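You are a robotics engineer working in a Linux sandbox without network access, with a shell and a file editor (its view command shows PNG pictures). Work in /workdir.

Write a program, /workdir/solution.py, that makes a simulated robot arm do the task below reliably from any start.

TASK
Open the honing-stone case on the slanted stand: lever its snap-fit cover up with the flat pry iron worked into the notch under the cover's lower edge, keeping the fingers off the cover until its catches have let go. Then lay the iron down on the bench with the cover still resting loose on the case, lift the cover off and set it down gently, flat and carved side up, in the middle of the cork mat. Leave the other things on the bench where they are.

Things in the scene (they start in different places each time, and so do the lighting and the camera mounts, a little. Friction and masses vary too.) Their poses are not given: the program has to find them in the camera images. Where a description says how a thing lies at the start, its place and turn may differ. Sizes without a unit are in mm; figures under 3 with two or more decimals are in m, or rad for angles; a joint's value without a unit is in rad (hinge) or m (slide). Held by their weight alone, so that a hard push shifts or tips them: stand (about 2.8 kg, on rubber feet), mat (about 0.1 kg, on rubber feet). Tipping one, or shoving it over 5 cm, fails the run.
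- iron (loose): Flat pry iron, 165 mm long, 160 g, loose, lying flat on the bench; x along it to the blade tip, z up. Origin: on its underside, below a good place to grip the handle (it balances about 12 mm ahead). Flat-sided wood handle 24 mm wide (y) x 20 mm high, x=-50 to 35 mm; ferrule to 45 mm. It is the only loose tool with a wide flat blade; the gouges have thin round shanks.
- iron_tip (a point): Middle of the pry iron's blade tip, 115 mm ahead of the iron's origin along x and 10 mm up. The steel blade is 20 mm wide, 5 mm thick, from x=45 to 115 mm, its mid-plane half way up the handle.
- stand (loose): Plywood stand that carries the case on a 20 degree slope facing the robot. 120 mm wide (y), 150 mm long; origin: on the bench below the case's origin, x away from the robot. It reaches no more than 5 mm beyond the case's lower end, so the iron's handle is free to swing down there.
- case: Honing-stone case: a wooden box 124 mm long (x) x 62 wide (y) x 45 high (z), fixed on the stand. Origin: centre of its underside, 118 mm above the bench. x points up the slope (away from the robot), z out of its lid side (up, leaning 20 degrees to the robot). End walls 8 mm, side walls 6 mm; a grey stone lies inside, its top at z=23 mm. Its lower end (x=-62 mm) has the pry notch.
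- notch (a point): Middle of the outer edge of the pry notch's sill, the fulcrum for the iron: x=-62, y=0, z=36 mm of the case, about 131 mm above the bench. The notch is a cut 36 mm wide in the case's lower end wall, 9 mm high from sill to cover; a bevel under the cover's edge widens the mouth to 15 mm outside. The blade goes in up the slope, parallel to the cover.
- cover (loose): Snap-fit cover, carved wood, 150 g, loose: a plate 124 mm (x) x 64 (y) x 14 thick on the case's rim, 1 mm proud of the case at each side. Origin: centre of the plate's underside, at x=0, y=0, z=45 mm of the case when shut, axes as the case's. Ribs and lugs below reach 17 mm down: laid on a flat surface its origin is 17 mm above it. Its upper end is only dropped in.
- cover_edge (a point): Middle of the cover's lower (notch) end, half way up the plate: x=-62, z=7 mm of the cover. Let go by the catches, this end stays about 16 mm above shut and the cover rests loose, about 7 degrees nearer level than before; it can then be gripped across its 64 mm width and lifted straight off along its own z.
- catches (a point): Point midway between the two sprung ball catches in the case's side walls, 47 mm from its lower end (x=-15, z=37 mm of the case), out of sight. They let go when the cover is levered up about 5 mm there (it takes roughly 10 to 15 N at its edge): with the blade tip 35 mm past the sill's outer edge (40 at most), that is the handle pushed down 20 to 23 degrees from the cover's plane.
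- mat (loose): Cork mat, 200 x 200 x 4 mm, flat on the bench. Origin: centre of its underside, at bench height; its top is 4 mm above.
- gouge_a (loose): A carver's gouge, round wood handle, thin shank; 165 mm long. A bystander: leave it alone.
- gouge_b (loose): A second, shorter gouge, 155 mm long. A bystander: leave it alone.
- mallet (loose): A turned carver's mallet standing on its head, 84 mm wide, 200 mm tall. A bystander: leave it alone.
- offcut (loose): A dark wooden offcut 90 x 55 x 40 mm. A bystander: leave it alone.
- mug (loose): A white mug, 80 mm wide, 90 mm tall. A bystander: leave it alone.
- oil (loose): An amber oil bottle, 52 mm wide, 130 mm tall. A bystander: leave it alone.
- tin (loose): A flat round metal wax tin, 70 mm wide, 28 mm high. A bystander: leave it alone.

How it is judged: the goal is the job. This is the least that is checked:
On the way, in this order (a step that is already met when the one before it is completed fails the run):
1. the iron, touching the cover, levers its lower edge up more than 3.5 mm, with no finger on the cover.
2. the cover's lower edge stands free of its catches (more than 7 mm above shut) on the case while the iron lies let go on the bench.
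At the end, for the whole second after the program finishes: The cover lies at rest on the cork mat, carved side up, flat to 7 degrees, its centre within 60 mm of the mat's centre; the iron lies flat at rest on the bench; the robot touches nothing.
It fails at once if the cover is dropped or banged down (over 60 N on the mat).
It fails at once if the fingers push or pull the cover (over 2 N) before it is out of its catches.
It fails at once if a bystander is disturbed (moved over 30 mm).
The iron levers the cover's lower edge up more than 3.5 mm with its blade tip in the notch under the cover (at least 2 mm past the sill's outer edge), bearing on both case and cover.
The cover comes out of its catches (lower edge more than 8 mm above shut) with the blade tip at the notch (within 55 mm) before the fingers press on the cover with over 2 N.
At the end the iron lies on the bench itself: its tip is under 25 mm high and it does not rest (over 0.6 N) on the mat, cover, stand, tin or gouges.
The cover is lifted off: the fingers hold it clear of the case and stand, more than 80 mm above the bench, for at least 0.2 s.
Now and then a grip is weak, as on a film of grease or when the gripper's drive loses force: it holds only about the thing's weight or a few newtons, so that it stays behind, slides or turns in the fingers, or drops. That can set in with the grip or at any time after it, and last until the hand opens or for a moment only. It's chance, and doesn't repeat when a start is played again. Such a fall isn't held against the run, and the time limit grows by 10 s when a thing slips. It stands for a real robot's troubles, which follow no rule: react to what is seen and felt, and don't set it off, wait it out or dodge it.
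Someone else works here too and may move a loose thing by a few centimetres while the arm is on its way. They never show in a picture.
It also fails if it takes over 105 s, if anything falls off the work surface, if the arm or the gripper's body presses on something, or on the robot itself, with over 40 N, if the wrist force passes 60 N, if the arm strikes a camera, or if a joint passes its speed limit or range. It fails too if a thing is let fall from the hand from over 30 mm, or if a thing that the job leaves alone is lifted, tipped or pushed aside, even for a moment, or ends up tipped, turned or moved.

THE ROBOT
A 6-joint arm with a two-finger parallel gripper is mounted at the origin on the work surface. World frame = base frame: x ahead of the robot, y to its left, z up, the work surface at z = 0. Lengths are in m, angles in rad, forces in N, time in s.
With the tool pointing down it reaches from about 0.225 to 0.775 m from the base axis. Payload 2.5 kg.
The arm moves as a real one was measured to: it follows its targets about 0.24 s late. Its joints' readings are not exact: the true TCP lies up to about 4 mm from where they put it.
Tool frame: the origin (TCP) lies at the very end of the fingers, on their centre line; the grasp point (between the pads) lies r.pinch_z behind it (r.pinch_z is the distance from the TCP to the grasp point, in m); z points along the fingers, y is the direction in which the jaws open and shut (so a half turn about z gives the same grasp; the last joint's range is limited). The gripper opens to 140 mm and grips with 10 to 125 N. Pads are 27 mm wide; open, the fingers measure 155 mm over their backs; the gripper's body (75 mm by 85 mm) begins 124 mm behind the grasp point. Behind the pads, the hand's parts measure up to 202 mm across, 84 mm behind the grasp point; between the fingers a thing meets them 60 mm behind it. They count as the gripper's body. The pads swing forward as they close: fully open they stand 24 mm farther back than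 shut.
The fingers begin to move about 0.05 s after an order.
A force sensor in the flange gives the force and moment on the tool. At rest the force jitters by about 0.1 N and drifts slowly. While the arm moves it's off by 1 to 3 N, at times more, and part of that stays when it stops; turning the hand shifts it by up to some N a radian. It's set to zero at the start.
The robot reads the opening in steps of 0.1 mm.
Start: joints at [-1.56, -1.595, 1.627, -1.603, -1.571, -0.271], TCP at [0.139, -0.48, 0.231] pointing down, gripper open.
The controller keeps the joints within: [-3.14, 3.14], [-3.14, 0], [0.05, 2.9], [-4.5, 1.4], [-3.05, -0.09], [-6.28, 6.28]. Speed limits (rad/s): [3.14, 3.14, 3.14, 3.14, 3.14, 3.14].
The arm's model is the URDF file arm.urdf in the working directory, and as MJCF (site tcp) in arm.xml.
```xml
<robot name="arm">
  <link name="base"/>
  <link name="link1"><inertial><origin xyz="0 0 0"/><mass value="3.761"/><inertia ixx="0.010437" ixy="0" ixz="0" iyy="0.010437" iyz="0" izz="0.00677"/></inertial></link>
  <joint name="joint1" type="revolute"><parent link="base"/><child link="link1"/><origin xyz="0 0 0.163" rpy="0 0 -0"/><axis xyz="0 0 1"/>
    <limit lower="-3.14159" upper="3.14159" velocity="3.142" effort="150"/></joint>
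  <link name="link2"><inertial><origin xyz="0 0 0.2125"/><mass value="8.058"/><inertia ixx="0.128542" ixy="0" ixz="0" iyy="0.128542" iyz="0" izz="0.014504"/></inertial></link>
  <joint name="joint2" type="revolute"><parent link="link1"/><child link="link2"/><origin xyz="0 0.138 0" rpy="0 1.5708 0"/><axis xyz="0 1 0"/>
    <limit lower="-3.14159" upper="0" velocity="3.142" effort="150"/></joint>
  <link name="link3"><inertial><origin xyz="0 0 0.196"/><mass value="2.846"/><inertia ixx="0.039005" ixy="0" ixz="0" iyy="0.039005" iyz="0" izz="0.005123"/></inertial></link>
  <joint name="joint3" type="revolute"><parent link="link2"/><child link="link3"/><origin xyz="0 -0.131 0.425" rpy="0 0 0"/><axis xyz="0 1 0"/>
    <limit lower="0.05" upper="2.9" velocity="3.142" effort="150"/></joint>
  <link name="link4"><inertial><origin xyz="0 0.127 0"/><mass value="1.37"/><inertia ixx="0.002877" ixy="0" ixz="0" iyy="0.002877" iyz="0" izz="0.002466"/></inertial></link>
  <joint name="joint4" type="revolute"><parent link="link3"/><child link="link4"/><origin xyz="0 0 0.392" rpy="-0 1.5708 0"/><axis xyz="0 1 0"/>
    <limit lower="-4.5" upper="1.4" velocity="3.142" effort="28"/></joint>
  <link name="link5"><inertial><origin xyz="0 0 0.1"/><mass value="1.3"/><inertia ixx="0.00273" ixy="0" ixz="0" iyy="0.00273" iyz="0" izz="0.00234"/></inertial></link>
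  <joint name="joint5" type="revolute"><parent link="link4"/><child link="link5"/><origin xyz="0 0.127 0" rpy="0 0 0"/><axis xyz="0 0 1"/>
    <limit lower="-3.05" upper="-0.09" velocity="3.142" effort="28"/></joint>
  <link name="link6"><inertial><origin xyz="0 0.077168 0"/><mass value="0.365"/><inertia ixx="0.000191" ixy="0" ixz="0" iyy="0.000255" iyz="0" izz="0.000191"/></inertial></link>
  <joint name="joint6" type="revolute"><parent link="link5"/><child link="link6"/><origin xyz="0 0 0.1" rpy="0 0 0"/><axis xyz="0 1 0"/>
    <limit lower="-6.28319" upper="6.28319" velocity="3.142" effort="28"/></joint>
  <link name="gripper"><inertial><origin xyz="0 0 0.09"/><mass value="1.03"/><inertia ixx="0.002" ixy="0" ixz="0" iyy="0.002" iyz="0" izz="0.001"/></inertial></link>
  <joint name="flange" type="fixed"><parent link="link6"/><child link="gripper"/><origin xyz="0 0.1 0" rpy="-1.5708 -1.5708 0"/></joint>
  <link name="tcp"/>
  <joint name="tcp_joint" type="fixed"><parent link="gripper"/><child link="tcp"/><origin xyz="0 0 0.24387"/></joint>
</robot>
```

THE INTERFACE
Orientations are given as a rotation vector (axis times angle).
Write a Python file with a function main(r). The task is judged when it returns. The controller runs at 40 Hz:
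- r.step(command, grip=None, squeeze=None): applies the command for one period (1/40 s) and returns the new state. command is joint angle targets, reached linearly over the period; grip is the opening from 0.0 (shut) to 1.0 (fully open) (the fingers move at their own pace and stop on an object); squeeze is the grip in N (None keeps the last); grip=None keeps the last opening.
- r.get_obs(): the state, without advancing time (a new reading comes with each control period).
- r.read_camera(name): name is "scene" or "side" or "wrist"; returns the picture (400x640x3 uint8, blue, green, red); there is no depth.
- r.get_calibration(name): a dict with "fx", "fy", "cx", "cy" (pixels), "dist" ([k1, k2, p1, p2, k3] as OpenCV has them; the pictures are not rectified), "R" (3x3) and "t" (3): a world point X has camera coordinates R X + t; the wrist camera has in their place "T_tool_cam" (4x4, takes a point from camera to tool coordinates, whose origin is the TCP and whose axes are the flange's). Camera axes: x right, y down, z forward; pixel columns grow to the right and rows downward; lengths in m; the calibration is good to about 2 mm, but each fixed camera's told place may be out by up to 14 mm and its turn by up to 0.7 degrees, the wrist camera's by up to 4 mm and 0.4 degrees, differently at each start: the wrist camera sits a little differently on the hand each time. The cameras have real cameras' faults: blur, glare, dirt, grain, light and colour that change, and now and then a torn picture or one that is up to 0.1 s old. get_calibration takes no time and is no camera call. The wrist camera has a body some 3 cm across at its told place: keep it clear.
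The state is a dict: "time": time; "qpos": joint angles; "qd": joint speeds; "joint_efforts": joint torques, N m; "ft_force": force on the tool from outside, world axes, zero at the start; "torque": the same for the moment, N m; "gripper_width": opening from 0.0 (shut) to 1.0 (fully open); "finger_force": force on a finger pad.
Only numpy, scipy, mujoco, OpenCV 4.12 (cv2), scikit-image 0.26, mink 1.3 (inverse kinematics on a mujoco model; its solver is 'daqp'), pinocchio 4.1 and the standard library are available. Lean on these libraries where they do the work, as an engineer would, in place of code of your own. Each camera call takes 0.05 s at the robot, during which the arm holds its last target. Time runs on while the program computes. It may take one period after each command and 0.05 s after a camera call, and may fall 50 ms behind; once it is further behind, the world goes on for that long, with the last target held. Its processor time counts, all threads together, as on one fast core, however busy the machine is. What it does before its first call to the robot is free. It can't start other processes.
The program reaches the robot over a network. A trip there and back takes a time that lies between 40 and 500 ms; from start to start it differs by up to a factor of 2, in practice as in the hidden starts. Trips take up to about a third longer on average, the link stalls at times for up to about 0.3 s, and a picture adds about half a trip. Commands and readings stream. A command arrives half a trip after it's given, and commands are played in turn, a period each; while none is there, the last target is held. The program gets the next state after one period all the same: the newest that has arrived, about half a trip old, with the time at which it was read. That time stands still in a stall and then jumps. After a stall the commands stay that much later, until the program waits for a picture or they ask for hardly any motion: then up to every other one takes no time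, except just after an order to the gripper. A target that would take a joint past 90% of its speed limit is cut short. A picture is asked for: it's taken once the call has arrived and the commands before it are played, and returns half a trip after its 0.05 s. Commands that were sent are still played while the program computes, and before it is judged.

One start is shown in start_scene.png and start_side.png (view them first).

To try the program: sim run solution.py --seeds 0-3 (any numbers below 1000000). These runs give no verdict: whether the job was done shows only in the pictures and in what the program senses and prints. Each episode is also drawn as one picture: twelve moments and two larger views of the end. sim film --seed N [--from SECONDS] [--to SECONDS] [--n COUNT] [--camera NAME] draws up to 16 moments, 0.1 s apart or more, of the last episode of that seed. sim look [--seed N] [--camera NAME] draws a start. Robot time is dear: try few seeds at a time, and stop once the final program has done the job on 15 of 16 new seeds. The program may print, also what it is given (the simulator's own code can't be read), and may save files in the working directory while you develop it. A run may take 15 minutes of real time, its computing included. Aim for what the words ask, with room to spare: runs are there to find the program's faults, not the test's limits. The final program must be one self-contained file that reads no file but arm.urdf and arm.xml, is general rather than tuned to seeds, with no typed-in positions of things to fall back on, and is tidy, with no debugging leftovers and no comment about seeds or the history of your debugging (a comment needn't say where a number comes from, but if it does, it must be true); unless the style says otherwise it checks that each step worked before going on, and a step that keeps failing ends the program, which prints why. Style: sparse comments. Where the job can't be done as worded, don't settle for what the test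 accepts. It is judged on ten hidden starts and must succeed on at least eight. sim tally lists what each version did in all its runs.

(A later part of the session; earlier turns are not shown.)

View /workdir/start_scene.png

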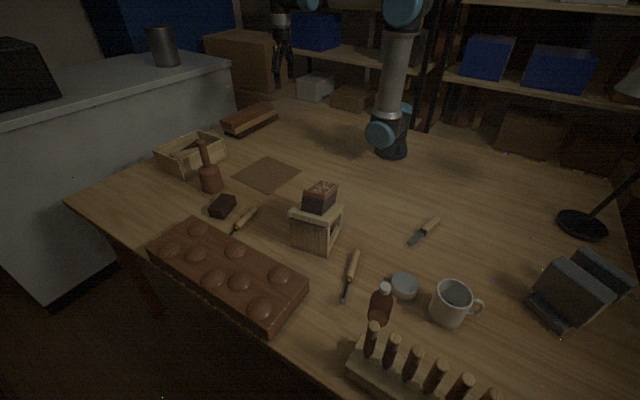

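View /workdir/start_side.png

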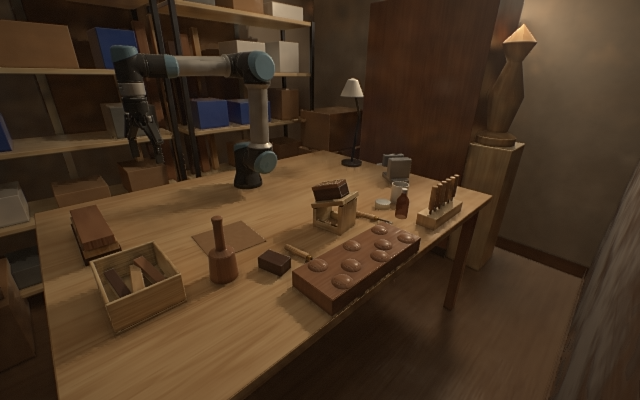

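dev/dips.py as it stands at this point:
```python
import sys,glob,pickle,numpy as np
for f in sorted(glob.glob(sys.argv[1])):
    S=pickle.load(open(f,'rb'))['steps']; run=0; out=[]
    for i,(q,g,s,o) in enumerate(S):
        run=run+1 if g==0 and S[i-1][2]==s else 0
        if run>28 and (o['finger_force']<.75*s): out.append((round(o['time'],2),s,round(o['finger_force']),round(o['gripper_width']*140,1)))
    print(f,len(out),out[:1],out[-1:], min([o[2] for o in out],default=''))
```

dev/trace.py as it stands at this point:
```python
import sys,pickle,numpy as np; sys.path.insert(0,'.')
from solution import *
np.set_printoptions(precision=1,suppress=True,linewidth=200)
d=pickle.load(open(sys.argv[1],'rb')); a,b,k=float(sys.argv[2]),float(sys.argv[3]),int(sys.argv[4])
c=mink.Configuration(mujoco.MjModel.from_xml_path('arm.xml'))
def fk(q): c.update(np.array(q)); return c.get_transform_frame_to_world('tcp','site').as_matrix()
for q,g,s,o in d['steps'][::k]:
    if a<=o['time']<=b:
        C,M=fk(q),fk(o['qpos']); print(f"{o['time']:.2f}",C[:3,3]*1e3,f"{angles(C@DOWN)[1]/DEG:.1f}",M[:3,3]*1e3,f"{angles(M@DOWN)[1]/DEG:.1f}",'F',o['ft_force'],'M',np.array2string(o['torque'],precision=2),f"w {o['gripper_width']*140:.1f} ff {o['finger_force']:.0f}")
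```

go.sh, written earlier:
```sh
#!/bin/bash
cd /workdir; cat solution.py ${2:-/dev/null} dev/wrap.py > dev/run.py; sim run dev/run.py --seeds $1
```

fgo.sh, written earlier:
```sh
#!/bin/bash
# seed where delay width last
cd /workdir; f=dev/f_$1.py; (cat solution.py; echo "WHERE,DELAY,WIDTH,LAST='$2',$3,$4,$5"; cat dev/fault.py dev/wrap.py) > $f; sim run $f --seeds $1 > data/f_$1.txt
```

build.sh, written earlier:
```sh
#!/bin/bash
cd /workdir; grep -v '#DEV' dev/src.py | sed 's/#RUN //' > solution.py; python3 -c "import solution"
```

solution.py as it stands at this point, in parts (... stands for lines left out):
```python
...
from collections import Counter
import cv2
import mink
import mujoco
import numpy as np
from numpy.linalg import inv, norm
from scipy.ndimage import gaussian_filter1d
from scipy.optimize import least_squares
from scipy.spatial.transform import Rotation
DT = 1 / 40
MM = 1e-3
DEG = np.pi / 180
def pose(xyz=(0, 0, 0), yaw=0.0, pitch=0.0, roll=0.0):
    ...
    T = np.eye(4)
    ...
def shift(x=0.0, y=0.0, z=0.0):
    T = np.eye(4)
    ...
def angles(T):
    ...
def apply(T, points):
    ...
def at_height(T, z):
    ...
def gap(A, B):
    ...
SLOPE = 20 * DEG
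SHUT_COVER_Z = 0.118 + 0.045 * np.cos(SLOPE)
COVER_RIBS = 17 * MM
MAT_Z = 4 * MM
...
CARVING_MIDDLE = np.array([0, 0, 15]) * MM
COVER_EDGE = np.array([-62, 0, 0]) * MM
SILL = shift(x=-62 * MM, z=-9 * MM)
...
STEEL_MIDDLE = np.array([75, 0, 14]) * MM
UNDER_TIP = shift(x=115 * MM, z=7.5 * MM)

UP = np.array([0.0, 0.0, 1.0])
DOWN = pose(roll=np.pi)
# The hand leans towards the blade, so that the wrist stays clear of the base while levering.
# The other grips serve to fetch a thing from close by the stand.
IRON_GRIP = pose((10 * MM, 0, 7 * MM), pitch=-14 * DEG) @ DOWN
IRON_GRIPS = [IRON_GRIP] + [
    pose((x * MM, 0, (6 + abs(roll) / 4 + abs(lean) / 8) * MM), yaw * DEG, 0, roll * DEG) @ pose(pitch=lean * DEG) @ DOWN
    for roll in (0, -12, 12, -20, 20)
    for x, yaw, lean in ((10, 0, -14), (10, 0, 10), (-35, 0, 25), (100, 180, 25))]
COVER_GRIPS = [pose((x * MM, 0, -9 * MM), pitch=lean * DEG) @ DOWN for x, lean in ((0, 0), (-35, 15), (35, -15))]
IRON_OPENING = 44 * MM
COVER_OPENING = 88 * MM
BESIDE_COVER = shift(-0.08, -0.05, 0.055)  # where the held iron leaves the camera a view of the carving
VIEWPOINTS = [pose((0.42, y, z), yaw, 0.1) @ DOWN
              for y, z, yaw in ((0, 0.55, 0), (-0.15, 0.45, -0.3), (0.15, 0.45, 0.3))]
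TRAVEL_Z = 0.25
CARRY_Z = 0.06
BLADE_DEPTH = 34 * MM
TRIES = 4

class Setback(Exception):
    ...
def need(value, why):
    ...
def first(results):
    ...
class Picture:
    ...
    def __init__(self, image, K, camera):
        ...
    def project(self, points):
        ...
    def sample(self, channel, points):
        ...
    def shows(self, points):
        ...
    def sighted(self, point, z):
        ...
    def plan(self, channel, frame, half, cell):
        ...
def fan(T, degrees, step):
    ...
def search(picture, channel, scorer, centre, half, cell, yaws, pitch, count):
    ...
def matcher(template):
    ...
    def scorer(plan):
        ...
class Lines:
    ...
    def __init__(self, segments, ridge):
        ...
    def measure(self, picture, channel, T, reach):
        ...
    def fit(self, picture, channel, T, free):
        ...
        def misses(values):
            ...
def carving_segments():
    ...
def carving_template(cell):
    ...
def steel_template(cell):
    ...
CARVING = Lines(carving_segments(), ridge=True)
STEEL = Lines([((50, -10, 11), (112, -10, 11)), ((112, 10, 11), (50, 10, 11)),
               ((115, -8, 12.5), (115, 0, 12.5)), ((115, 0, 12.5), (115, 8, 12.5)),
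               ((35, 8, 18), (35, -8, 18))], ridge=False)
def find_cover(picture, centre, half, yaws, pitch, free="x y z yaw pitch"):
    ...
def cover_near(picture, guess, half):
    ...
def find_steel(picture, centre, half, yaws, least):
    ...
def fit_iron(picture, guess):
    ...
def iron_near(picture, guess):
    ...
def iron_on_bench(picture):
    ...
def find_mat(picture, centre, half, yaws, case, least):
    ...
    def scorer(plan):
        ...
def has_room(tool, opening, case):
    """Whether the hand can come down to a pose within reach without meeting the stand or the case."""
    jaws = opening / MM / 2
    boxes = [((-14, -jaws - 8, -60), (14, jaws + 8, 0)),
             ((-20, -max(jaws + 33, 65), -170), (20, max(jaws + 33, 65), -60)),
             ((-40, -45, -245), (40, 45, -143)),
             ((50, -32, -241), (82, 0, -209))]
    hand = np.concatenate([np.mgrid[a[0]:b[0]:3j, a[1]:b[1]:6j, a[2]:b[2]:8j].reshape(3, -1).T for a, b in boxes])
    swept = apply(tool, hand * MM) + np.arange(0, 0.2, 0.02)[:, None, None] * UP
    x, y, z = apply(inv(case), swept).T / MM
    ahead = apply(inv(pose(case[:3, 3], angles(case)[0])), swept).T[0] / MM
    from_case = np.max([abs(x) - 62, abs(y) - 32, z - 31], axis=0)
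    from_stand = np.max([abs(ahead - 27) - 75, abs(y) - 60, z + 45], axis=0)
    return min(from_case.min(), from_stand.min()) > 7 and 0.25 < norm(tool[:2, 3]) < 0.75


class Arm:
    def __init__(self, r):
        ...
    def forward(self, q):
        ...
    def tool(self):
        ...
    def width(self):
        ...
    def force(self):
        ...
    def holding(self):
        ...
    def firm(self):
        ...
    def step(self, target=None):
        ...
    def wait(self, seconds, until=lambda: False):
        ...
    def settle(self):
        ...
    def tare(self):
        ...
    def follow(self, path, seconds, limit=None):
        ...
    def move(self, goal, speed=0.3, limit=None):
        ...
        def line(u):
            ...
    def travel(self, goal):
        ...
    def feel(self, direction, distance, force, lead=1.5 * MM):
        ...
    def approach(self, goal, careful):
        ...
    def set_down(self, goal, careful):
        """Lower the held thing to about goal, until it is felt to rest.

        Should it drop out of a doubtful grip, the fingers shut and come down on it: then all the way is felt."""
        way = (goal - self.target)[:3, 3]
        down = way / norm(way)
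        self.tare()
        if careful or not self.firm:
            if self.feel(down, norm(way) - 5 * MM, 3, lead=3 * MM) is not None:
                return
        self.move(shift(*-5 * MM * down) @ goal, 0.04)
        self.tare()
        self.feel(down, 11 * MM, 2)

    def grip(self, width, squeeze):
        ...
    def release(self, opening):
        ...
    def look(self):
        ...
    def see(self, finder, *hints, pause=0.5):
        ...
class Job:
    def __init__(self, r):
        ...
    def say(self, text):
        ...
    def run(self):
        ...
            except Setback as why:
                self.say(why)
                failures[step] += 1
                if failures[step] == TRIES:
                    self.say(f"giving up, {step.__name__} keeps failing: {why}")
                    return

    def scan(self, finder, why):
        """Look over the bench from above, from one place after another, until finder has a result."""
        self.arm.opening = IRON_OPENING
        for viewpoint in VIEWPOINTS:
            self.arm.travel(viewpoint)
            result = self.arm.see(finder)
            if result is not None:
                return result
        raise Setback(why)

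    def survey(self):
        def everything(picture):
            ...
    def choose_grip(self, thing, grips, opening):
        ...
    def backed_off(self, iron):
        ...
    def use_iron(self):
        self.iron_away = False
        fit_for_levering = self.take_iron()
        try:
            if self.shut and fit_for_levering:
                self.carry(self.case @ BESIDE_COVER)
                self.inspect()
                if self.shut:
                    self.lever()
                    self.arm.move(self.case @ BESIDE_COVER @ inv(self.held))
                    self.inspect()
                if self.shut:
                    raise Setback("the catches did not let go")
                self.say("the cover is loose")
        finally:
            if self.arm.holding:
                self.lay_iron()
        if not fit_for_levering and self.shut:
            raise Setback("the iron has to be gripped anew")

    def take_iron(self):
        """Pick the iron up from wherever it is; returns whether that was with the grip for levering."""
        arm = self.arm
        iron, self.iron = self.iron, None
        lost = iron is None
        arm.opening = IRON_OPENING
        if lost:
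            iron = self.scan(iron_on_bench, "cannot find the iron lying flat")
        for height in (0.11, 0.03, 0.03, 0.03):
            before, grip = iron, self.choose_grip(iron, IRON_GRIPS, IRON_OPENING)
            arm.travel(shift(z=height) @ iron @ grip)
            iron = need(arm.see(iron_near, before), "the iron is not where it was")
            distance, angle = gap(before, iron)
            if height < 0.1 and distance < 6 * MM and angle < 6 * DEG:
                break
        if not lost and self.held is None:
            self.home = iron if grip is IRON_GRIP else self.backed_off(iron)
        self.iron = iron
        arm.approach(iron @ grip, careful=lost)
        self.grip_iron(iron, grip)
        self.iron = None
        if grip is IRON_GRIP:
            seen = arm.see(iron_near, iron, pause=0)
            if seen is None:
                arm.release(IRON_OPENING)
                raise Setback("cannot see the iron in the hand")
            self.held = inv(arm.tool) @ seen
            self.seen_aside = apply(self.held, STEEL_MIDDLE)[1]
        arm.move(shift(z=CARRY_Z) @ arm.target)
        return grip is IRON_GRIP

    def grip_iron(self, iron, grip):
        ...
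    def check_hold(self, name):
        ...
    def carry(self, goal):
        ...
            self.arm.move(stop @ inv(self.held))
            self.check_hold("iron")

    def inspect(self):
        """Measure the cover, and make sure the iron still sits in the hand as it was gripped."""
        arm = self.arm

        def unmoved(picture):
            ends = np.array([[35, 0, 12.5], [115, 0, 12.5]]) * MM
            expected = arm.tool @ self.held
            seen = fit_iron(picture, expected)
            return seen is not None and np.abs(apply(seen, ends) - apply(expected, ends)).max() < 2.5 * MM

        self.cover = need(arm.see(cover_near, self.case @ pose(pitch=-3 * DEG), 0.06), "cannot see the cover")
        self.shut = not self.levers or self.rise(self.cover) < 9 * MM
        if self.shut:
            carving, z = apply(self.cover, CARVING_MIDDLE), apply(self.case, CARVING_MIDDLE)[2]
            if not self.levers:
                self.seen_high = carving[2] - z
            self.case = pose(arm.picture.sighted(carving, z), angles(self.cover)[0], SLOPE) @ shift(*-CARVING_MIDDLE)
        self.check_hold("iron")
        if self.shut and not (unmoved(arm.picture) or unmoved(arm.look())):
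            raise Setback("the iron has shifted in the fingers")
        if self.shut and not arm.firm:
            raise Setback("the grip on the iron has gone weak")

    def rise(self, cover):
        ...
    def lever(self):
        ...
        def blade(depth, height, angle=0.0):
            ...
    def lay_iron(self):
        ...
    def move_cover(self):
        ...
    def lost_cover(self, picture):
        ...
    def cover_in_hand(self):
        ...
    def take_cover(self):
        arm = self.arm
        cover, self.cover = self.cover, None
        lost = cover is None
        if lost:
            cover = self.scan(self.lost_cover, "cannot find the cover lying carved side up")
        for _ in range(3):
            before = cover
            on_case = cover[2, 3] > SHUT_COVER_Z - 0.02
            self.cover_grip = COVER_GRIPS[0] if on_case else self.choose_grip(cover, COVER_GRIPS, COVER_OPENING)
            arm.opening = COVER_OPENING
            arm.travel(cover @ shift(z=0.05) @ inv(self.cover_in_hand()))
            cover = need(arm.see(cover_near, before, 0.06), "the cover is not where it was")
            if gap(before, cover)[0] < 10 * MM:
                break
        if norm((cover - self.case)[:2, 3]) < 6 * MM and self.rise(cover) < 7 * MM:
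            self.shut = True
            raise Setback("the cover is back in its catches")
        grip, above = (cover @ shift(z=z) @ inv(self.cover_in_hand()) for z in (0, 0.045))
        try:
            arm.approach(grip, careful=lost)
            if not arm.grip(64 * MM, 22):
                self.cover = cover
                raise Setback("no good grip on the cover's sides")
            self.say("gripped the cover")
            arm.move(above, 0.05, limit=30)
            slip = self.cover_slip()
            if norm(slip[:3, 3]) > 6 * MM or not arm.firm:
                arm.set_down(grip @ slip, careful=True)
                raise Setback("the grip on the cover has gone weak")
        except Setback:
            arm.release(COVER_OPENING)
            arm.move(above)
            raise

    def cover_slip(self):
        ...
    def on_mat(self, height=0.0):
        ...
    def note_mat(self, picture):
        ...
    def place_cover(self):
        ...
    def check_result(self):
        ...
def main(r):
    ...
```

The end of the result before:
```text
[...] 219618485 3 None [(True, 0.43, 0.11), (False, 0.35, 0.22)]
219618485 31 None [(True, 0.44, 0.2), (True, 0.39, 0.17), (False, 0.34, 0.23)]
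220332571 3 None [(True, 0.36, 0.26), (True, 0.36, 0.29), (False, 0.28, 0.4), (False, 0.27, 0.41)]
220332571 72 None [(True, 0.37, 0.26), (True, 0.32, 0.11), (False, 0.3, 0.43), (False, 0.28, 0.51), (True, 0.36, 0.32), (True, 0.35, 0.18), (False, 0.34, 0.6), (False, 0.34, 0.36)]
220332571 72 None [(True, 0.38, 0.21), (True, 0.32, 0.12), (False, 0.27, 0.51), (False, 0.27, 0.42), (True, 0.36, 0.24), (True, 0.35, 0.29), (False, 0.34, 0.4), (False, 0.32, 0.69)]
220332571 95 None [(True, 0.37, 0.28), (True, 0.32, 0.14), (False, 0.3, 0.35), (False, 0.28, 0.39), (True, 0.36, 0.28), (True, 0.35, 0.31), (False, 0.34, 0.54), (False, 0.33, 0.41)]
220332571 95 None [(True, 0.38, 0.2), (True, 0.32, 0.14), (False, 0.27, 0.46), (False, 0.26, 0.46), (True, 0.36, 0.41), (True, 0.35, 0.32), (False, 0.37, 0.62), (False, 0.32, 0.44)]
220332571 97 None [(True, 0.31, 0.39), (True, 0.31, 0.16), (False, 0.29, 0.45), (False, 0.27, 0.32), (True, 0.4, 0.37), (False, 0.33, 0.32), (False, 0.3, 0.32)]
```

```bash
cd /workdir && python3 - <<'E'
s=open('dev/src.py').read()
def rep(a,b):
    global s
    assert s.count(a)==1,(s.count(a),a)
    s=s.replace(a,b)
rep("def scan(self, finder, why):","def scan(self, finder, why, y=0.0):")
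rep('from one place after another, until finder has a result."""','first from the place nearest to y, until finder has a result."""')
rep("for viewpoint in VIEWPOINTS:","for viewpoint in sorted(VIEWPOINTS, key=lambda T: abs(T[1, 3] - y)):")
rep('"cannot find the cover lying carved side up")','"cannot find the cover lying carved side up", self.mat[1, 3])')
open('dev/src.py','w').write(s)
E
dev/build.sh; dev/fgo.sh 24 cover_slip 0.1 0.07 0.5; grep -v '^       ' data/f_24.txt; dev/go.sh 30-37 > data/o2.txt; grep -v -E '^       |log|printed|drawn' data/o2.txt; grep -E 'sill|felt|rise' data/o2.txt | cut -c1-20| tr -s ' \n' ' '; python3 dev/dips.py 'data/r_22*.pkl'
```

```text
seed 24: ran (75.58 s, 0.37 s of it while the program computed)
  peaks (forces smoothed over 0.04 s; joint_speed as a share of its limit): {'wrist_N': 19.51, 'joint_speed': 0.38}; upsets: ['iron was moved 35 mm at 4.8 s']
  printed:
    log data/r_220710412.pkl
      2.9 s: found the case, the iron and the mat
      9.7 s: gripped the iron
     30.6 s: the cover is loose
     38.7 s: laid the iron down
     44.4 s: gripped the cover
    FAULT at 45.375
     51.7 s: the grip on the cover has gone weak
     61.9 s: gripped the cover
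     74.1 s: done: the cover lies 3 mm from the middle of the mat
seed 24 drawn, picture: /workdir/pics/film_31_24.png
1 run
seed 30: ran (51.91 s, 0.33 s of it while the program computed)
  peaks (forces smoothed over 0.04 s; joint_speed as a share of its limit): {'wrist_N': 13.15, 'joint_speed': 0.38}
      2.8 s: found the case, the iron and the mat
      9.2 s: gripped the iron
     27.1 s: the cover is loose
     33.7 s: laid the iron down
     39.1 s: gripped the cover
     50.5 s: done: the cover lies 7 mm from the middle of the mat
seed 31: ran (59.0 s, 0.26 s of it while the program computed)
  peaks (forces smoothed over 0.04 s; joint_speed as a share of its limit): {'wrist_N': 15.04, 'joint_speed': 0.39}; upsets: ['iron was moved 18 mm at 5.1 s']
      2.9 s: found the case, the iron and the mat
      9.7 s: gripped the iron
     31.3 s: the cover is loose
     39.9 s: laid the iron down
     45.5 s: gripped the cover
     57.5 s: done: the cover lies 15 mm from the middle of the mat
seed 32: ran (53.38 s, 0.52 s of it while the program computed)
  peaks (forces smoothed over 0.04 s; joint_speed as a share of its limit): {'wrist_N': 12.75, 'joint_speed': 0.38}
      2.8 s: found the case, the iron and the mat
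      9.7 s: gripped the iron
     27.1 s: the cover is loose
     35.0 s: laid the iron down
     40.5 s: gripped the cover
     52.0 s: done: the cover lies 4 mm from the middle of the mat
seed 33: ran (53.12 s, 0.5 s of it while the program computed)
  peaks (forces smoothed over 0.04 s; joint_speed as a share of its limit): {'wrist_N': 18.62, 'joint_speed': 0.48}; upsets: ['iron was moved 18 mm at 5.4 s']
      2.8 s: found the case, the iron and the mat
      9.5 s: gripped the iron
     26.9 s: the cover is loose
     35.0 s: laid the iron down
     40.3 s: gripped the cover
     51.7 s: done: the cover lies 7 mm from the middle of the mat
seed 34: ran (71.19 s, 0.36 s of it while the program computed)
  peaks (forces smoothed over 0.04 s; joint_speed as a share of its limit): {'wrist_N': 11.1, 'joint_speed': 0.38}
      2.9 s: found the case, the iron and the mat
      9.6 s: gripped the iron
     11.1 s: the iron has slipped out of the fingers
     23.9 s: gripped the iron
     42.3 s: the cover is loose
     50.7 s: laid the iron down
     56.4 s: gripped the cover
     69.7 s: done: the cover lies 5 mm from the middle of the mat
seed 35: ran (55.12 s, 0.32 s of it while the program computed)
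  peaks (forces smoothed over 0.04 s; joint_speed as a share of its limit): {'wrist_N': 13.79, 'joint_speed': 0.38}; upsets: ['iron was moved 22 mm at 4.5 s']
      2.9 s: found the case, the iron and the mat
      9.6 s: gripped the iron
     27.9 s: the cover is loose
     35.8 s: laid the iron down
     41.3 s: gripped the cover
     53.7 s: done: the cover lies 6 mm from the middle of the mat
seed 36: ran (51.98 s, 0.33 s of it while the program computed)
  peaks (forces smoothed over 0.04 s; joint_speed as a share of its limit): {'wrist_N': 19.7, 'joint_speed': 0.39}
      2.8 s: found the case, the iron and the mat
      9.2 s: gripped the iron
     25.8 s: the cover is loose
     33.2 s: laid the iron down
     38.6 s: gripped the cover
     50.5 s: done: the cover lies 4 mm from the middle of the mat
seed 37: ran (53.52 s, 0.33 s of it while the program computed)
  peaks (forces smoothed over 0.04 s; joint_speed as a share of its limit): {'wrist_N': 11.26, 'joint_speed': 0.38}
      2.8 s: found the case, the iron and the mat
      9.4 s: gripped the iron
     27.1 s: the cover is loose
     35.0 s: laid the iron down
     40.5 s: gripped the cover
     52.1 s: done: the cover lies 9 mm from the middle of the mat
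8 run
 rise -0.0008 sill -0.001 rise 0.0125 F felt 0.000188 rise 0.0123 felt 0.005555 rise 0.0024 T sill -0.0 rise 0.0134 F felt 0.004880 rise 0.0145 felt 0.004824 rise 0.0033 T sill -0.0007 rise 0.014 Fa felt 0.004925 rise 0.0133 felt 0.005288 rise 0.0008 T sill 0.0005 rise 0.0153 F felt 0.004968 rise 0.0146 felt 0.005028 rise -0.0 Tru sill -0.002 rise 0.0127 F felt 0.004931 rise 0.013 felt 0.002545 rise -0.0014 sill -0.0017 rise 0.0139 F felt 0.004916 rise 0.014 felt 0.005254 rise 0.0003 T sill -0.0 rise 0.0136 F felt 0.004924 rise 0.0125 felt 0.005986 rise -0.0017 sill -0.001 rise 0.0131 F felt 0.004902 rise 0.0131 felt 0.004934 data/r_220332571.pkl 0 [] [] 
data/r_220710412.pkl 143 [(47.12, 22, 0, 0.0)] [(50.68, 22, 2, 0.0)] 0
data/r_220883884.pkl 0 [] [] 
data/r_220883896.pkl 4 [(39.67, 22, 3, 63.9)] [(39.74, 22, 3, 63.9)] 3
data/r_220884005.pkl 6 [(41.12, 22, 14, 63.4)] [(41.24, 22, 13, 63.4)] 13
data/r_220884565.pkl 0 [] [] 
data/r_221025356.pkl 35 [(10.32, 100, 4, 23.8)] [(61.18, 22, 10, 63.4)] 0
data/r_221039631.pkl 0 [] [] 
data/r_221040700.pkl 0 [] [] 
data/r_221046118.pkl 0 [] []
```

```bash
cd /workdir && L=$(grep -A2 'seed 30: ran' data/o2.txt >/dev/null; grep log data/o2.txt | awk '{print $2}'); echo $L; set -- $L; python3 dev/trace.py $1 30 33 3; grep -A50 'seed 31: ran' data/o2.txt | grep -E 'mat|slip|cover T' | head -14; grep -E 'slip ' data/o2.txt
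```

```text
data/r_220883896.pkl data/r_220884565.pkl data/r_220884005.pkl data/r_220883884.pkl data/r_221025356.pkl data/r_221039631.pkl data/r_221040700.pkl data/r_221046118.pkl
30.06 [ 444.  -305.9   26.8] -14.0 [ 441.8 -306.2   62.3] -13.9 F [-0.6 -1.7 -1.1] M [ 0.12 -0.62  0.02] w 21.1 ff 44
30.13 [ 444.  -305.9   25.5] -14.0 [ 442.9 -306.1   55.4] -14.0 F [-0.6 -1.5 -1.1] M [ 0.11 -0.63  0.03] w 21.1 ff 44
30.21 [ 444.  -305.9   25.5] -14.0 [ 443.5 -306.    46.8] -14.0 F [-0.4 -1.6 -1.2] M [ 0.11 -0.65  0.01] w 21.1 ff 44
30.28 [ 444.  -305.9   25.5] -14.0 [ 443.7 -305.9   38.9] -14.0 F [-0.7 -1.7 -2.5] M [ 0.12 -0.65  0.02] w 21.1 ff 44
30.36 [ 444.  -305.9   25.5] -14.0 [ 443.7 -305.8   33.2] -14.0 F [-0.2 -2.1 -2.2] M [ 0.13 -0.66  0.01] w 21.1 ff 44
30.43 [ 444.  -305.9   25.5] -14.0 [ 443.8 -305.8   29.7] -14.0 F [-0.2 -2.2 -1.7] M [ 0.11 -0.64  0.02] w 21.1 ff 44
30.51 [ 444.  -305.9   25.5] -14.0 [ 443.8 -305.8   27.7] -14.0 F [-0.8 -2.2 -1.3] M [ 0.12 -0.64  0.01] w 21.1 ff 44
30.58 [ 444.  -305.9   25.5] -14.0 [ 443.9 -305.8   26.6] -14.0 F [-0.5 -2.1 -1.4] M [ 0.12 -0.64  0.02] w 21.1 ff 44
30.66 [ 444.  -305.9   25.5] -14.0 [ 443.9 -305.8   26.1] -14.0 F [-0.5 -2.2 -1.5] M [ 0.11 -0.62  0.01] w 21.1 ff 44
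30.73 [ 444.  -305.9   25.5] -14.0 [ 443.9 -305.8   25.7] -14.0 F [-0.5 -2.4 -1.5] M [ 0.11 -0.64  0.03] w 21.1 ff 44
30.81 [ 444.  -305.9   25.5] -14.0 [ 443.9 -305.8   25.6] -14.0 F [-0.5 -2.4 -1.5] M [ 0.11 -0.62  0.02] w 21.1 ff 44
30.88 [ 444.  -305.9   25.2] -14.0 [ 443.9 -305.8   25.5] -14.0 F [-0.5 -2.3 -1.7] M [ 0.1  -0.63  0.02] w 21.1 ff 44
30.96 [ 444.  -305.9   21.8] -14.0 [ 443.9 -305.8   25.4] -14.0 F [-0.4 -2.3 -1.6] M [ 0.12 -0.63  0.01] w 21.1 ff 44
31.03 [ 444.  -305.9   16.3] -14.0 [ 443.9 -305.8   25.4] -14.0 F [-0.4 -2.  -1.4] M [ 0.12 -0.61  0.02] w 21.1 ff 44
31.11 [ 444.  -305.9   12.9] -14.0 [ 444.  -305.8   25.1] -14.0 F [-0.4 -2.3 -1. ] M [ 0.11 -0.61  0.01] w 21.1 ff 44
31.18 [ 444.  -305.9   12.5] -14.0 [ 444.  -305.9   23.7] -14.0 F [ 0.  -2.1 -0.9] M [ 0.11 -0.61  0.01] w 21.1 ff 44
31.26 [ 444.  -305.9   12.5] -14.0 [ 444.  -305.9   20.9] -14.0 F [-0.8 -1.9 -1.3] M [ 0.11 -0.62  0.01] w 21.1 ff 44
31.33 [ 444.  -305.9   12.5] -14.0 [ 443.9 -305.8   17.8] -14.0 F [-0.5 -1.5 -1.7] M [ 0.12 -0.64  0.  ] w 21.1 ff 44
31.41 [ 444.  -305.9   12.5] -14.0 [ 443.9 -305.8   15.5] -14.0 F [-0.6 -2.3 -1.9] M [ 0.11 -0.63  0.01] w 21.1 ff 44
31.48 [ 444.  -305.9   12.5] -14.0 [ 443.9 -305.8   14.1] -14.0 F [-0.2 -1.6 -1.5] M [ 0.11 -0.63  0.02] w 21.1 ff 44
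31.56 [ 444.  -305.9   12.5] -14.0 [ 443.9 -305.8   13.3] -14.0 F [-0.2 -1.9 -1.6] M [ 0.12 -0.63  0.01] w 21.1 ff 44
31.63 [ 444.  -305.9   12.5] -14.0 [ 443.9 -305.8   12.9] -14.0 F [-0.2 -1.9 -1.4] M [ 0.11 -0.63  0.01] w 21.1 ff 44
31.71 [ 444.  -305.9   12.5] -14.0 [ 443.9 -305.8   12.7] -14.0 F [-0.1 -2.  -1.4] M [ 0.11 -0.63  0.01] w 21.1 ff 44
31.78 [ 444.  -305.9   11.9] -14.0 [ 443.9 -305.8   12.5] -14.0 F [-0.5 -1.9 -1.5] M [ 0.11 -0.62  0.01] w 21.1 ff 44
31.86 [ 444.  -305.9   11. ] -14.0 [ 443.9 -305.8   12.5] -14.0 F [-0.3 -1.7 -1.5] M [ 0.11 -0.62  0.02] w 21.1 ff 44
31.93 [ 444.  -305.9   10.9] -14.0 [ 443.9 -305.8   12.4] -14.0 F [-0.4 -1.7 -0.8] M [ 0.15 -0.53  0.  ] w 21.1 ff 44
32.01 [ 444.  -305.9   12.4] -14.0 [ 444.  -305.9   12.3] -14.0 F [-1.3 -0.9  4.6] M [ 0.42  0.09 -0.09] w 21.1 ff 45
32.08 [ 444.  -305.9   12.4] -14.0 [ 444.  -306.    12.2] -14.0 F [-2.3  0.3 11. ] M [ 0.78  0.89 -0.21] w 21.1 ff 45
32.16 [ 444.  -305.9   12.4] -14.0 [ 444.1 -306.1   12.2] -13.9 F [-2.7  0.7 14.2] M [ 0.92  1.29 -0.26] w 21.1 ff 46
32.23 [ 444.  -305.9   12.4] -14.0 [ 444.  -305.9   11.8] -14.0 F [-0.5 -2.1  0.2] M [ 0.11 -0.48  0.01] w 35.2 ff 0
32.31 [ 444.  -305.9   12.4] -14.0 [ 444.  -305.9   11.9] -14.0 F [-0.4 -2.1  0.3] M [ 0.1  -0.47  0.02] w 43.9 ff 0
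32.38 [ 444.  -305.9   14.5] -14.0 [ 444.  -305.9   12.1] -14.0 F [-0.4 -2.3  0.5] M [ 0.1  -0.47  0.01] w 44.0 ff 0
32.46 [ 444.  -305.9   21.9] -14.0 [ 444.  -305.9   12.2] -14.0 F [-0.7 -2.2  0.4] M [ 0.09 -0.46  0.02] w 44.0 ff 0
32.53 [ 444.  -305.9   35.4] -14.0 [ 444.  -305.9   12.4] -14.0 F [-0.7 -2.2  0.3] M [ 0.09 -0.48  0.02] w 44.0 ff 0
32.61 [ 444.  -305.9   53.8] -14.0 [ 443.9 -305.8   13.4] -14.0 F [-0.3 -2.1  0. ] M [ 0.1  -0.49  0.01] w 44.0 ff 0
32.68 [ 444.  -305.9   74.2] -14.0 [ 443.8 -305.8   16.8] -14.0 F [-0.7 -2.1 -0.1] M [ 0.09 -0.51  0.02] w 44.0 ff 0
32.76 [ 444.  -305.9   93.6] -14.0 [ 443.8 -305.8   24. ] -14.0 F [-1.1 -1.5 -0.4] M [ 0.09 -0.49  0.01] w 44.0 ff 0
32.83 [ 444.  -305.9  109. ] -14.0 [ 444.  -305.9   35.5] -14.0 F [ 0.1 -1.7 -0.7] M [ 0.09 -0.49  0.01] w 44.0 ff 0
32.90 [ 444.  -305.9  118.5] -14.0 [ 444.2 -306.1   48.8] -14.0 F [-0.7 -1.9 -1.1] M [ 0.07 -0.5   0.02] w 44.0 ff 0
32.98 [ 444.  -305.9  122.1] -14.0 [ 444.6 -306.4   67.5] -14.0 F [-0.1 -1.6 -0.2] M [ 0.08 -0.47  0.03] w 44.0 ff 0
       cover True 0.76 1.0 [ 0.629  -0.0562  0.1744] [-0.9 20.   0. ]
       mat [(0.12, [0.502, -0.296], 0), (0.073, [0.278, -0.08], 0), (0.066, [0.69, 0.064], 0)]
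      2.9 s: found the case, the iron and the mat
       cover True 0.56 1.0 [ 0.6305 -0.053   0.1771] [-1.  20.3 -0. ]
       cover True 0.42 1.0 [ 0.6302 -0.053   0.1846] [-1.  13.8 -0. ]
       cover True 0.55 0.93 [ 0.6294 -0.0522  0.1846] [-1.  12.7  0. ]
       cover True 0.46 0.88 [ 0.6195 -0.0508  0.2288] [-1.1 13.4  0. ]
       slip [-0.5  1.1  0.5] 0.7 22.989057898521423
       mat [(0.122, [0.494, -0.296], 0), (0.056, [0.462, -0.288], 0), (0.032, [0.497, -0.364], -4)]
       cover True 0.46 0.94 [ 0.4921 -0.2986  0.0693] [-31.1   0.7  -0. ]
       slip [-0.1  1.1  0.6] 0.8 22.992238998413086
       cover True 0.76 1.0 [ 0.4901 -0.3009  0.0395] [-31.1  -1.1   0. ]
       mat [(0.105, [0.502, -0.292], 0), (0.045, [0.542, -0.292], 0), (0.03, [0.494, -0.248], 0)]
     57.5 s: done: the cover lies 15 mm from the middle of the mat
       slip [ 0.6  0.5 -2.9] 1.2 30.630043745040894
       slip [-0.1  0.1 -2.1] 0.2 30.62582552433014
       slip [-0.5  1.1  0.5] 0.7 22.989057898521423
       slip [-0.1  1.1  0.6] 0.8 22.992238998413086
       slip [-0.4  0.8 -2. ] 0.3 27.532046735286713
       slip [ 0.2  0.7 -1.7] 1.5 27.529460191726685
       slip [ 0.3  0.9 -0.3] 0.1 22.658126950263977
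       slip [0.6 0.8 0.2] 0.7 22.67510086297989
       slip [-0.1  0.3  0.5] 0.3 23.436681032180786
       slip [ 0.3  0.2 -6.3] 3.0 31.30784511566162
       slip [ 0.   0.2 -0.5] 0.3 23.409132063388824
       slip [ 0.3 -0.1 -0.3] 0.8 23.405153453350067
       slip [ 0.2  0.5 -0. ] 0.1 22.992030680179596
       slip [0.8 0.5 0. ] 0.2 22.988570630550385
       slip [ 0.2  0.3 -0.4] 0.2 22.661864161491394
       slip [ 0.3  0.3 -0.4] 0.1 22.6553276181221
```

```bash
cd /workdir && grep -h inhand data/o1.txt data/o2.txt data/f_2*.txt | tr -d '[],' | awk '{print $2,$3,$5,$6,$8}' | sort -k3 -n | sed -n '1,3p;$p' ; grep -h inhand data/o1.txt data/o2.txt data/f_2*.txt | tr -d '[],' | awk '{print $5}' | sort -n | tr '\n' ' '; python3 - <<'E'
s=open('dev/src.py').read()
def rep(a,b,n=1):
    global s
    assert s.count(a)==n,(s.count(a),a)
    s=s.replace(a,b)
rep("norm(way) - 5 * MM, 3, lead","norm(way) - 8 * MM, 3, lead")
rep("shift(*-5 * MM * down)","shift(*-8 * MM * down)")
rep("feel(down, 11 * MM, 2)","feel(down, 14 * MM, 2)",2)
a=s.index("        def unmoved("); b=s.index("        self.cover = need(arm.see(cover_near, self.case @")
s=s[:a]+'''        def unmoved(picture):
            expected = arm.tool @ self.held
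            seen = fit_iron(picture, expected)
            if seen is not None: print('   inhand', ((apply(inv(expected) @ seen, STEEL_MIDDLE) - STEEL_MIDDLE) * 1e3).round(1), arm.state['finger_force']) #DEV
            return seen is not None and norm(apply(seen - expected, STEEL_MIDDLE)) < 1.2 * MM

'''+s[b:]
rep('''        """Pick the iron up from wherever it is; returns whether that was with the grip for levering."""''','''        """Pick the iron up from wherever it lies; returns whether that was with the grip for levering."""''')
rep('''        fit_for_levering = self.take_iron()''','''        can_lever = self.take_iron()''')
s=s.replace("fit_for_levering","can_lever")
rep('''    jaws = opening / MM / 2
''','''    jaws = opening / MM / 2
    # Pads, finger linkage, body and camera, in mm of the tool frame.
''')
rep('''IRON_GRIPS = [IRON_GRIP] + [
    pose((x * MM, 0, (6 + abs(roll) / 4 + abs(lean) / 8) * MM), yaw * DEG, 0, roll * DEG) @ pose(pitch=lean * DEG) @ DOWN
''','''IRON_GRIPS = [IRON_GRIP] + [
    pose((x * MM, 0, (6 + abs(roll) / 4 + abs(lean) / 8) * MM), yaw * DEG, 0, roll * DEG)
    @ pose(pitch=lean * DEG) @ DOWN
''')
rep('''VIEWPOINTS = [''','''VIEWPOINTS = [''')
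open('dev/src.py','w').write(s)
E
dev/build.sh; awk 'length>120' solution.py; python3 -m pyflakes solution.py 2>/dev/null; sed -n '/^# The job/,$p' solution.py
```

```text
-0.2 0.3 -0.2 -0.0 97.99829335348477
-0.1 -0.0 -0.1 0.2 98.00884205076727
-0.1 -0.0 -0.1 0.2 98.08743564688484
1.0 -0.8 1.0 0.4 98.38790496170986
-0.2 -0.1 -0.1 -0.1 -0.1 0.0 0.0 0.1 0.1 0.1 0.1 0.1 0.1 0.1 0.1 0.1 0.2 0.2 0.2 0.2 0.2 0.2 0.2 0.2 0.2 0.2 0.3 0.3 0.3 0.3 0.3 0.3 0.3 0.4 1.0 # The job

class Job:
    def __init__(self, r):
        self.arm = Arm(r)
        self.case = self.mat = None  # the case is known by the pose of its cover when shut
        self.iron = self.cover = None  # where they were last seen lying; None when lost or in the hand
        self.home = None  # the iron's free place on the bench
        self.held = None  # the iron's pose in the hand
        self.cover_grip = COVER_GRIPS[0]
        self.seen_high = 0.0  # how much too high the camera sees things
        self.seen_aside = 0.0  # where it sees the middle of the jaws, along the tool's y
        self.levers = 0  # how often the blade has been pushed home in the notch
        self.shut, self.iron_away, self.done = True, False, False

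    def say(self, text):
        print(f"{self.arm.state['time']:5.1f} s: {text}")

    def run(self):
        failures = Counter()
        while not self.done:
            if self.mat is None or self.home is None:
                step = self.survey
            elif self.shut or not self.iron_away:
                step = self.use_iron
            else:
                step = self.move_cover
            try:
                step()
            except Setback as why:
                self.say(why)
                failures[step] += 1
                if failures[step] == TRIES:
                    self.say(f"giving up, {step.__name__} keeps failing: {why}")
                    return

    def scan(self, finder, why, y=0.0):
        """Look over the bench from above, first from the place nearest to y, until finder has a result."""
        self.arm.opening = IRON_OPENING
        for viewpoint in sorted(VIEWPOINTS, key=lambda T: abs(T[1, 3] - y)):
            self.arm.travel(viewpoint)
            result = self.arm.see(finder)
            if result is not None:
                return result
        raise Setback(why)

    def survey(self):
        def everything(picture):
            if self.case is None:
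                middle = np.array([0.6, 0, SHUT_COVER_Z + CARVING_MIDDLE[2] * np.cos(SLOPE)])
                self.case = find_cover(picture, middle, 0.2, np.arange(-35, 36, 5) * DEG, SLOPE)
            if self.home is None:
                self.home = self.iron = iron_on_bench(picture)
            if self.mat is None and self.case is not None:
                self.mat = find_mat(picture, np.array([0.45, 0, MAT_Z]), 0.42, np.arange(-45, 45, 4.5) * DEG,
                                    self.case, 0.075)
            return None if self.mat is None else self.home

        self.scan(everything, "cannot find the case, the iron and the mat")
        self.say("found the case, the iron and the mat")

    def choose_grip(self, thing, grips, opening):
        return need(first(grip for grip in grips if has_room(thing @ grip, opening, self.case)),
                    "it lies where the hand cannot get at it")

    def backed_off(self, iron):
        """The iron's pose drawn back towards the robot until it can pass in front of the stand."""
        ahead = pose(yaw=angles(self.case)[0])[:3, 0]
        return shift(*-max(0, (iron - self.case)[:3, 3] @ ahead + 0.225) * ahead) @ iron

    def use_iron(self):
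        self.iron_away = False
        can_lever = self.take_iron()
        try:
            if self.shut and can_lever:
                self.carry(self.case @ BESIDE_COVER)
                self.inspect()
                if self.shut:
                    self.lever()
                    self.arm.move(self.case @ BESIDE_COVER @ inv(self.held))
                    self.inspect()
                if self.shut:
                    raise Setback("the catches did not let go")
                self.say("the cover is loose")
        finally:
            if self.arm.holding:
                self.lay_iron()
        if not can_lever and self.shut:
            raise Setback("the iron has to be gripped anew")

    def take_iron(self):
        """Pick the iron up from wherever it lies; returns whether that was with the grip for levering."""
        arm = self.arm
        iron, self.iron = self.iron, None
        lost = iron is None
        arm.opening = IRON_OPENING
        if lost:
            iron = self.scan(iron_on_bench, "cannot find the iron lying flat")
        for height in (0.11, 0.03, 0.03, 0.03):
            before, grip = iron, self.choose_grip(iron, IRON_GRIPS, IRON_OPENING)
            arm.travel(shift(z=height) @ iron @ grip)
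            iron = need(arm.see(iron_near, before), "the iron is not where it was")
            distance, angle = gap(before, iron)
            if height < 0.1 and distance < 6 * MM and angle < 6 * DEG:
                break
        if not lost and self.held is None:
            self.home = iron if grip is IRON_GRIP else self.backed_off(iron)
        self.iron = iron
        arm.approach(iron @ grip, careful=lost)
        self.grip_iron(iron, grip)
        self.iron = None
        if grip is IRON_GRIP:
            seen = arm.see(iron_near, iron, pause=0)
            if seen is None:
                arm.release(IRON_OPENING)
                raise Setback("cannot see the iron in the hand")
            self.held = inv(arm.tool) @ seen
            self.seen_aside = apply(self.held, STEEL_MIDDLE)[1]
        arm.move(shift(z=CARRY_Z) @ arm.target)
        return grip is IRON_GRIP

    def grip_iron(self, iron, grip):
        arm = self.arm
        by_blade = grip[0, 3] > 45 * MM
        if not (arm.grip(20 * MM, 60) if by_blade else arm.grip(24 * MM, 100)):
            arm.release(IRON_OPENING)
            raise Setback("no good grip on the iron")
        self.held = inv(arm.target) @ iron
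        self.say("gripped the iron")

    def check_hold(self, name):
        if not self.arm.holding:
            raise Setback(f"the {name} has slipped out of the fingers")

    def carry(self, goal):
        """Carry the iron round the front of the stand."""
        start = self.arm.target @ self.held
        stops = [self.backed_off(start), self.backed_off(goal)] if norm((goal - start)[:2, 3]) > 0.03 else []
        for stop in stops + [goal]:
            self.arm.move(stop @ inv(self.held))
            self.check_hold("iron")

    def inspect(self):
        """Measure the cover, and make sure the iron still sits in the hand as it was gripped."""
        arm = self.arm

        def unmoved(picture):
            expected = arm.tool @ self.held
            seen = fit_iron(picture, expected)
            return seen is not None and norm(apply(seen - expected, STEEL_MIDDLE)) < 1.2 * MM

        self.cover = need(arm.see(cover_near, self.case @ pose(pitch=-3 * DEG), 0.06), "cannot see the cover")
        self.shut = not self.levers or self.rise(self.cover) < 9 * MM
        if self.shut:
            carving, z = apply(self.cover, CARVING_MIDDLE), apply(self.case, CARVING_MIDDLE)[2]
            if not self.levers:
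                self.seen_high = carving[2] - z
            self.case = pose(arm.picture.sighted(carving, z), angles(self.cover)[0], SLOPE) @ shift(*-CARVING_MIDDLE)
        self.check_hold("iron")
        if self.shut and not (unmoved(arm.picture) or unmoved(arm.look())):
            raise Setback("the iron has shifted in the fingers")
        if self.shut and not arm.firm:
            raise Setback("the grip on the iron has gone weak")

    def rise(self, cover):
        """How far the lower edge of the cover, as seen, stands above shut."""
        return apply(cover, COVER_EDGE)[2] - self.seen_high - apply(self.case, COVER_EDGE)[2]

    def lever(self):
        arm = self.arm
        along, normal = self.case[:3, 0], self.case[:3, 2]

        def blade(depth, height, angle=0.0):
            """Hand pose with the blade's underside at height over the sill and its tip depth past it."""
            return self.case @ SILL @ pose((0, 0, height), pitch=angle) @ shift(x=depth) @ inv(self.held @ UNDER_TIP)

        clear = 2.5 * MM
        swing = (31 if self.levers else 27) * DEG
        arm.move(blade(-0.02, 0.06))
        arm.move(blade(-0.02, clear))
        arm.move(blade(-4 * MM, clear))
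        try:
            arm.tare()
            if arm.feel(along, 9 * MM, 4, lead=3 * MM) is not None:
                raise Setback("the blade does not go into the notch")
            sill = clear - need(arm.feel(-normal, 8 * MM, 2), "cannot feel the notch's sill")
            clear = sill + 2 * MM
            arm.move(blade(5 * MM, clear))
            if not arm.firm:
                raise Setback("the grip on the iron has gone weak")
            self.levers += 1
            arm.move(blade(BLADE_DEPTH, clear), 0.025, limit=12)
            arm.move(blade(BLADE_DEPTH, sill))
            arm.follow(lambda u: blade(BLADE_DEPTH, sill - 0.5 * MM * u, swing * u), 2.5, limit=30)
            arm.wait(0.3)
        finally:
            tip = inv(self.case @ SILL) @ arm.target @ self.held @ UNDER_TIP
            angle = angles(tip)[1]
            depth = tip[0, 3] / np.cos(angle)
            height = tip[2, 3] - depth * np.sin(angle)
            arm.follow(lambda u: blade(depth, height + u * (clear - height), (1 - u) * angle), 0.2 + 2 * abs(angle))
            arm.move(blade(-0.02, clear), 0.06)
            arm.move(blade(-0.02, 0.07))

    def lay_iron(self):
        arm = self.arm
        doubtful = self.shut or not arm.firm
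        # In a light grip an iron that has turned in the fingers is pressed flat again by the bench.
        arm.squeeze = 30
        self.carry(shift(z=CARRY_Z) @ self.home)
        arm.move(shift(z=0.018) @ self.home @ inv(self.held))
        self.check_hold("iron")
        arm.set_down(self.home @ inv(self.held), doubtful)
        arm.release(IRON_OPENING)
        arm.move(shift(z=0.11) @ arm.target)
        self.iron = need(arm.see(iron_near, self.home), "the iron is not lying flat where it was put")
        self.iron_away = True
        self.say("laid the iron down")

    def move_cover(self):
        self.take_cover()
        self.place_cover()
        self.check_result()

    def lost_cover(self, picture):
        """The cover, carved side up, on the case or on the bench."""
        cover = find_cover(picture, apply(self.case, CARVING_MIDDLE), 0.08, fan(self.case, 40, 5), SLOPE - 5 * DEG)
        if cover is None:
            middle = np.r_[(self.case + self.mat)[:2, 3] / 2, COVER_RIBS + CARVING_MIDDLE[2]]
            cover = find_cover(picture, middle, 0.28, np.arange(-90, 90, 6) * DEG, 0)
        return cover

    def cover_in_hand(self):
        """How the camera sees a properly gripped cover, in the tool frame."""
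        return shift(y=self.seen_aside) @ inv(self.cover_grip) @ shift(z=self.seen_high)

    def take_cover(self):
        arm = self.arm
        cover, self.cover = self.cover, None
        lost = cover is None
        if lost:
            cover = self.scan(self.lost_cover, "cannot find the cover lying carved side up", self.mat[1, 3])
        for _ in range(3):
            before = cover
            on_case = cover[2, 3] > SHUT_COVER_Z - 0.02
            self.cover_grip = COVER_GRIPS[0] if on_case else self.choose_grip(cover, COVER_GRIPS, COVER_OPENING)
            arm.opening = COVER_OPENING
            arm.travel(cover @ shift(z=0.05) @ inv(self.cover_in_hand()))
            cover = need(arm.see(cover_near, before, 0.06), "the cover is not where it was")
            if gap(before, cover)[0] < 10 * MM:
                break
        if norm((cover - self.case)[:2, 3]) < 6 * MM and self.rise(cover) < 7 * MM:
            self.shut = True
            raise Setback("the cover is back in its catches")
        grip, above = (cover @ shift(z=z) @ inv(self.cover_in_hand()) for z in (0, 0.045))
        try:
            arm.approach(grip, careful=lost)
            if not arm.grip(64 * MM, 22):
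                self.cover = cover
                raise Setback("no good grip on the cover's sides")
            self.say("gripped the cover")
            arm.move(above, 0.05, limit=30)
            slip = self.cover_slip()
            if norm(slip[:3, 3]) > 6 * MM or not arm.firm:
                arm.set_down(grip @ slip, careful=True)
                raise Setback("the grip on the cover has gone weak")
        except Setback:
            arm.release(COVER_OPENING)
            arm.move(above)
            raise

    def cover_slip(self):
        """The change of hand pose that makes up for the cover's slip in the fingers."""
        arm = self.arm
        seen = arm.see(cover_near, arm.target @ self.cover_in_hand(), 0.03)
        self.check_hold("cover")
        if seen is None:
            return np.eye(4)
        slip = self.cover_in_hand() @ inv(seen) @ arm.tool
        return slip if gap(slip, np.eye(4))[1] > 3 * DEG else shift(*slip[:3, 3])

    def on_mat(self, height=0.0):
        """The cover's pose at a height over its place in the middle of the mat."""
        x, y = self.mat[:2, 3]
        return pose((x, y, MAT_Z + COVER_RIBS + height), np.arctan2(y, x))

    def note_mat(self, picture):
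        mat = find_mat(picture, self.mat[:3, 3], 0.07, fan(self.mat, 24, 4), self.case, 0.06)
        if mat is not None:
            self.mat = mat
        return mat

    def place_cover(self):
        arm, grip = self.arm, self.cover_grip
        if norm((arm.target - self.mat)[:2, 3]) > 0.12:
            # From here the mat shows beside the held cover.
            lookout = self.on_mat(0.2) @ shift(-0.06, -0.18 * np.sign((self.mat - self.case)[1, 3])) @ grip
            if arm.target[2, 3] < lookout[2, 3] - 0.03:
                arm.move(at_height(arm.target, lookout[2, 3]))
            arm.move(lookout)
            self.check_hold("cover")
            arm.see(self.note_mat)
            self.check_hold("cover")
            arm.move(self.on_mat(0.2) @ grip)
        arm.move(self.on_mat(0.03) @ grip)
        slip = self.cover_slip()
        arm.move(self.on_mat(0.026) @ grip @ slip)
        arm.set_down(self.on_mat(MM) @ grip @ slip, careful=norm(slip[:3, 3]) > 6 * MM)
        arm.release(COVER_OPENING)
        arm.move(shift(z=0.06) @ arm.target)

    def check_result(self):
        arm = self.arm
        arm.move(self.on_mat(0.22) @ shift(x=-0.05) @ DOWN)
        self.cover = need(arm.see(cover_near, self.on_mat(), 0.08), "the cover is not lying where it was put")
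        if self.note_mat(arm.picture) is None and arm.see(self.note_mat, pause=0) is None:
            self.mat = None
            raise Setback("the mat is not under the cover")
        off = norm((self.cover - self.mat)[:2, 3])
        if off > 0.03 or abs(angles(self.cover)[1]) > 7 * DEG:
            raise Setback("the cover does not lie flat in the middle of the mat")
        self.say(f"done: the cover lies {off / MM:.0f} mm from the middle of the mat")
        self.done = True


def main(r):
    cv2.setNumThreads(1)
    Job(r).run()
```

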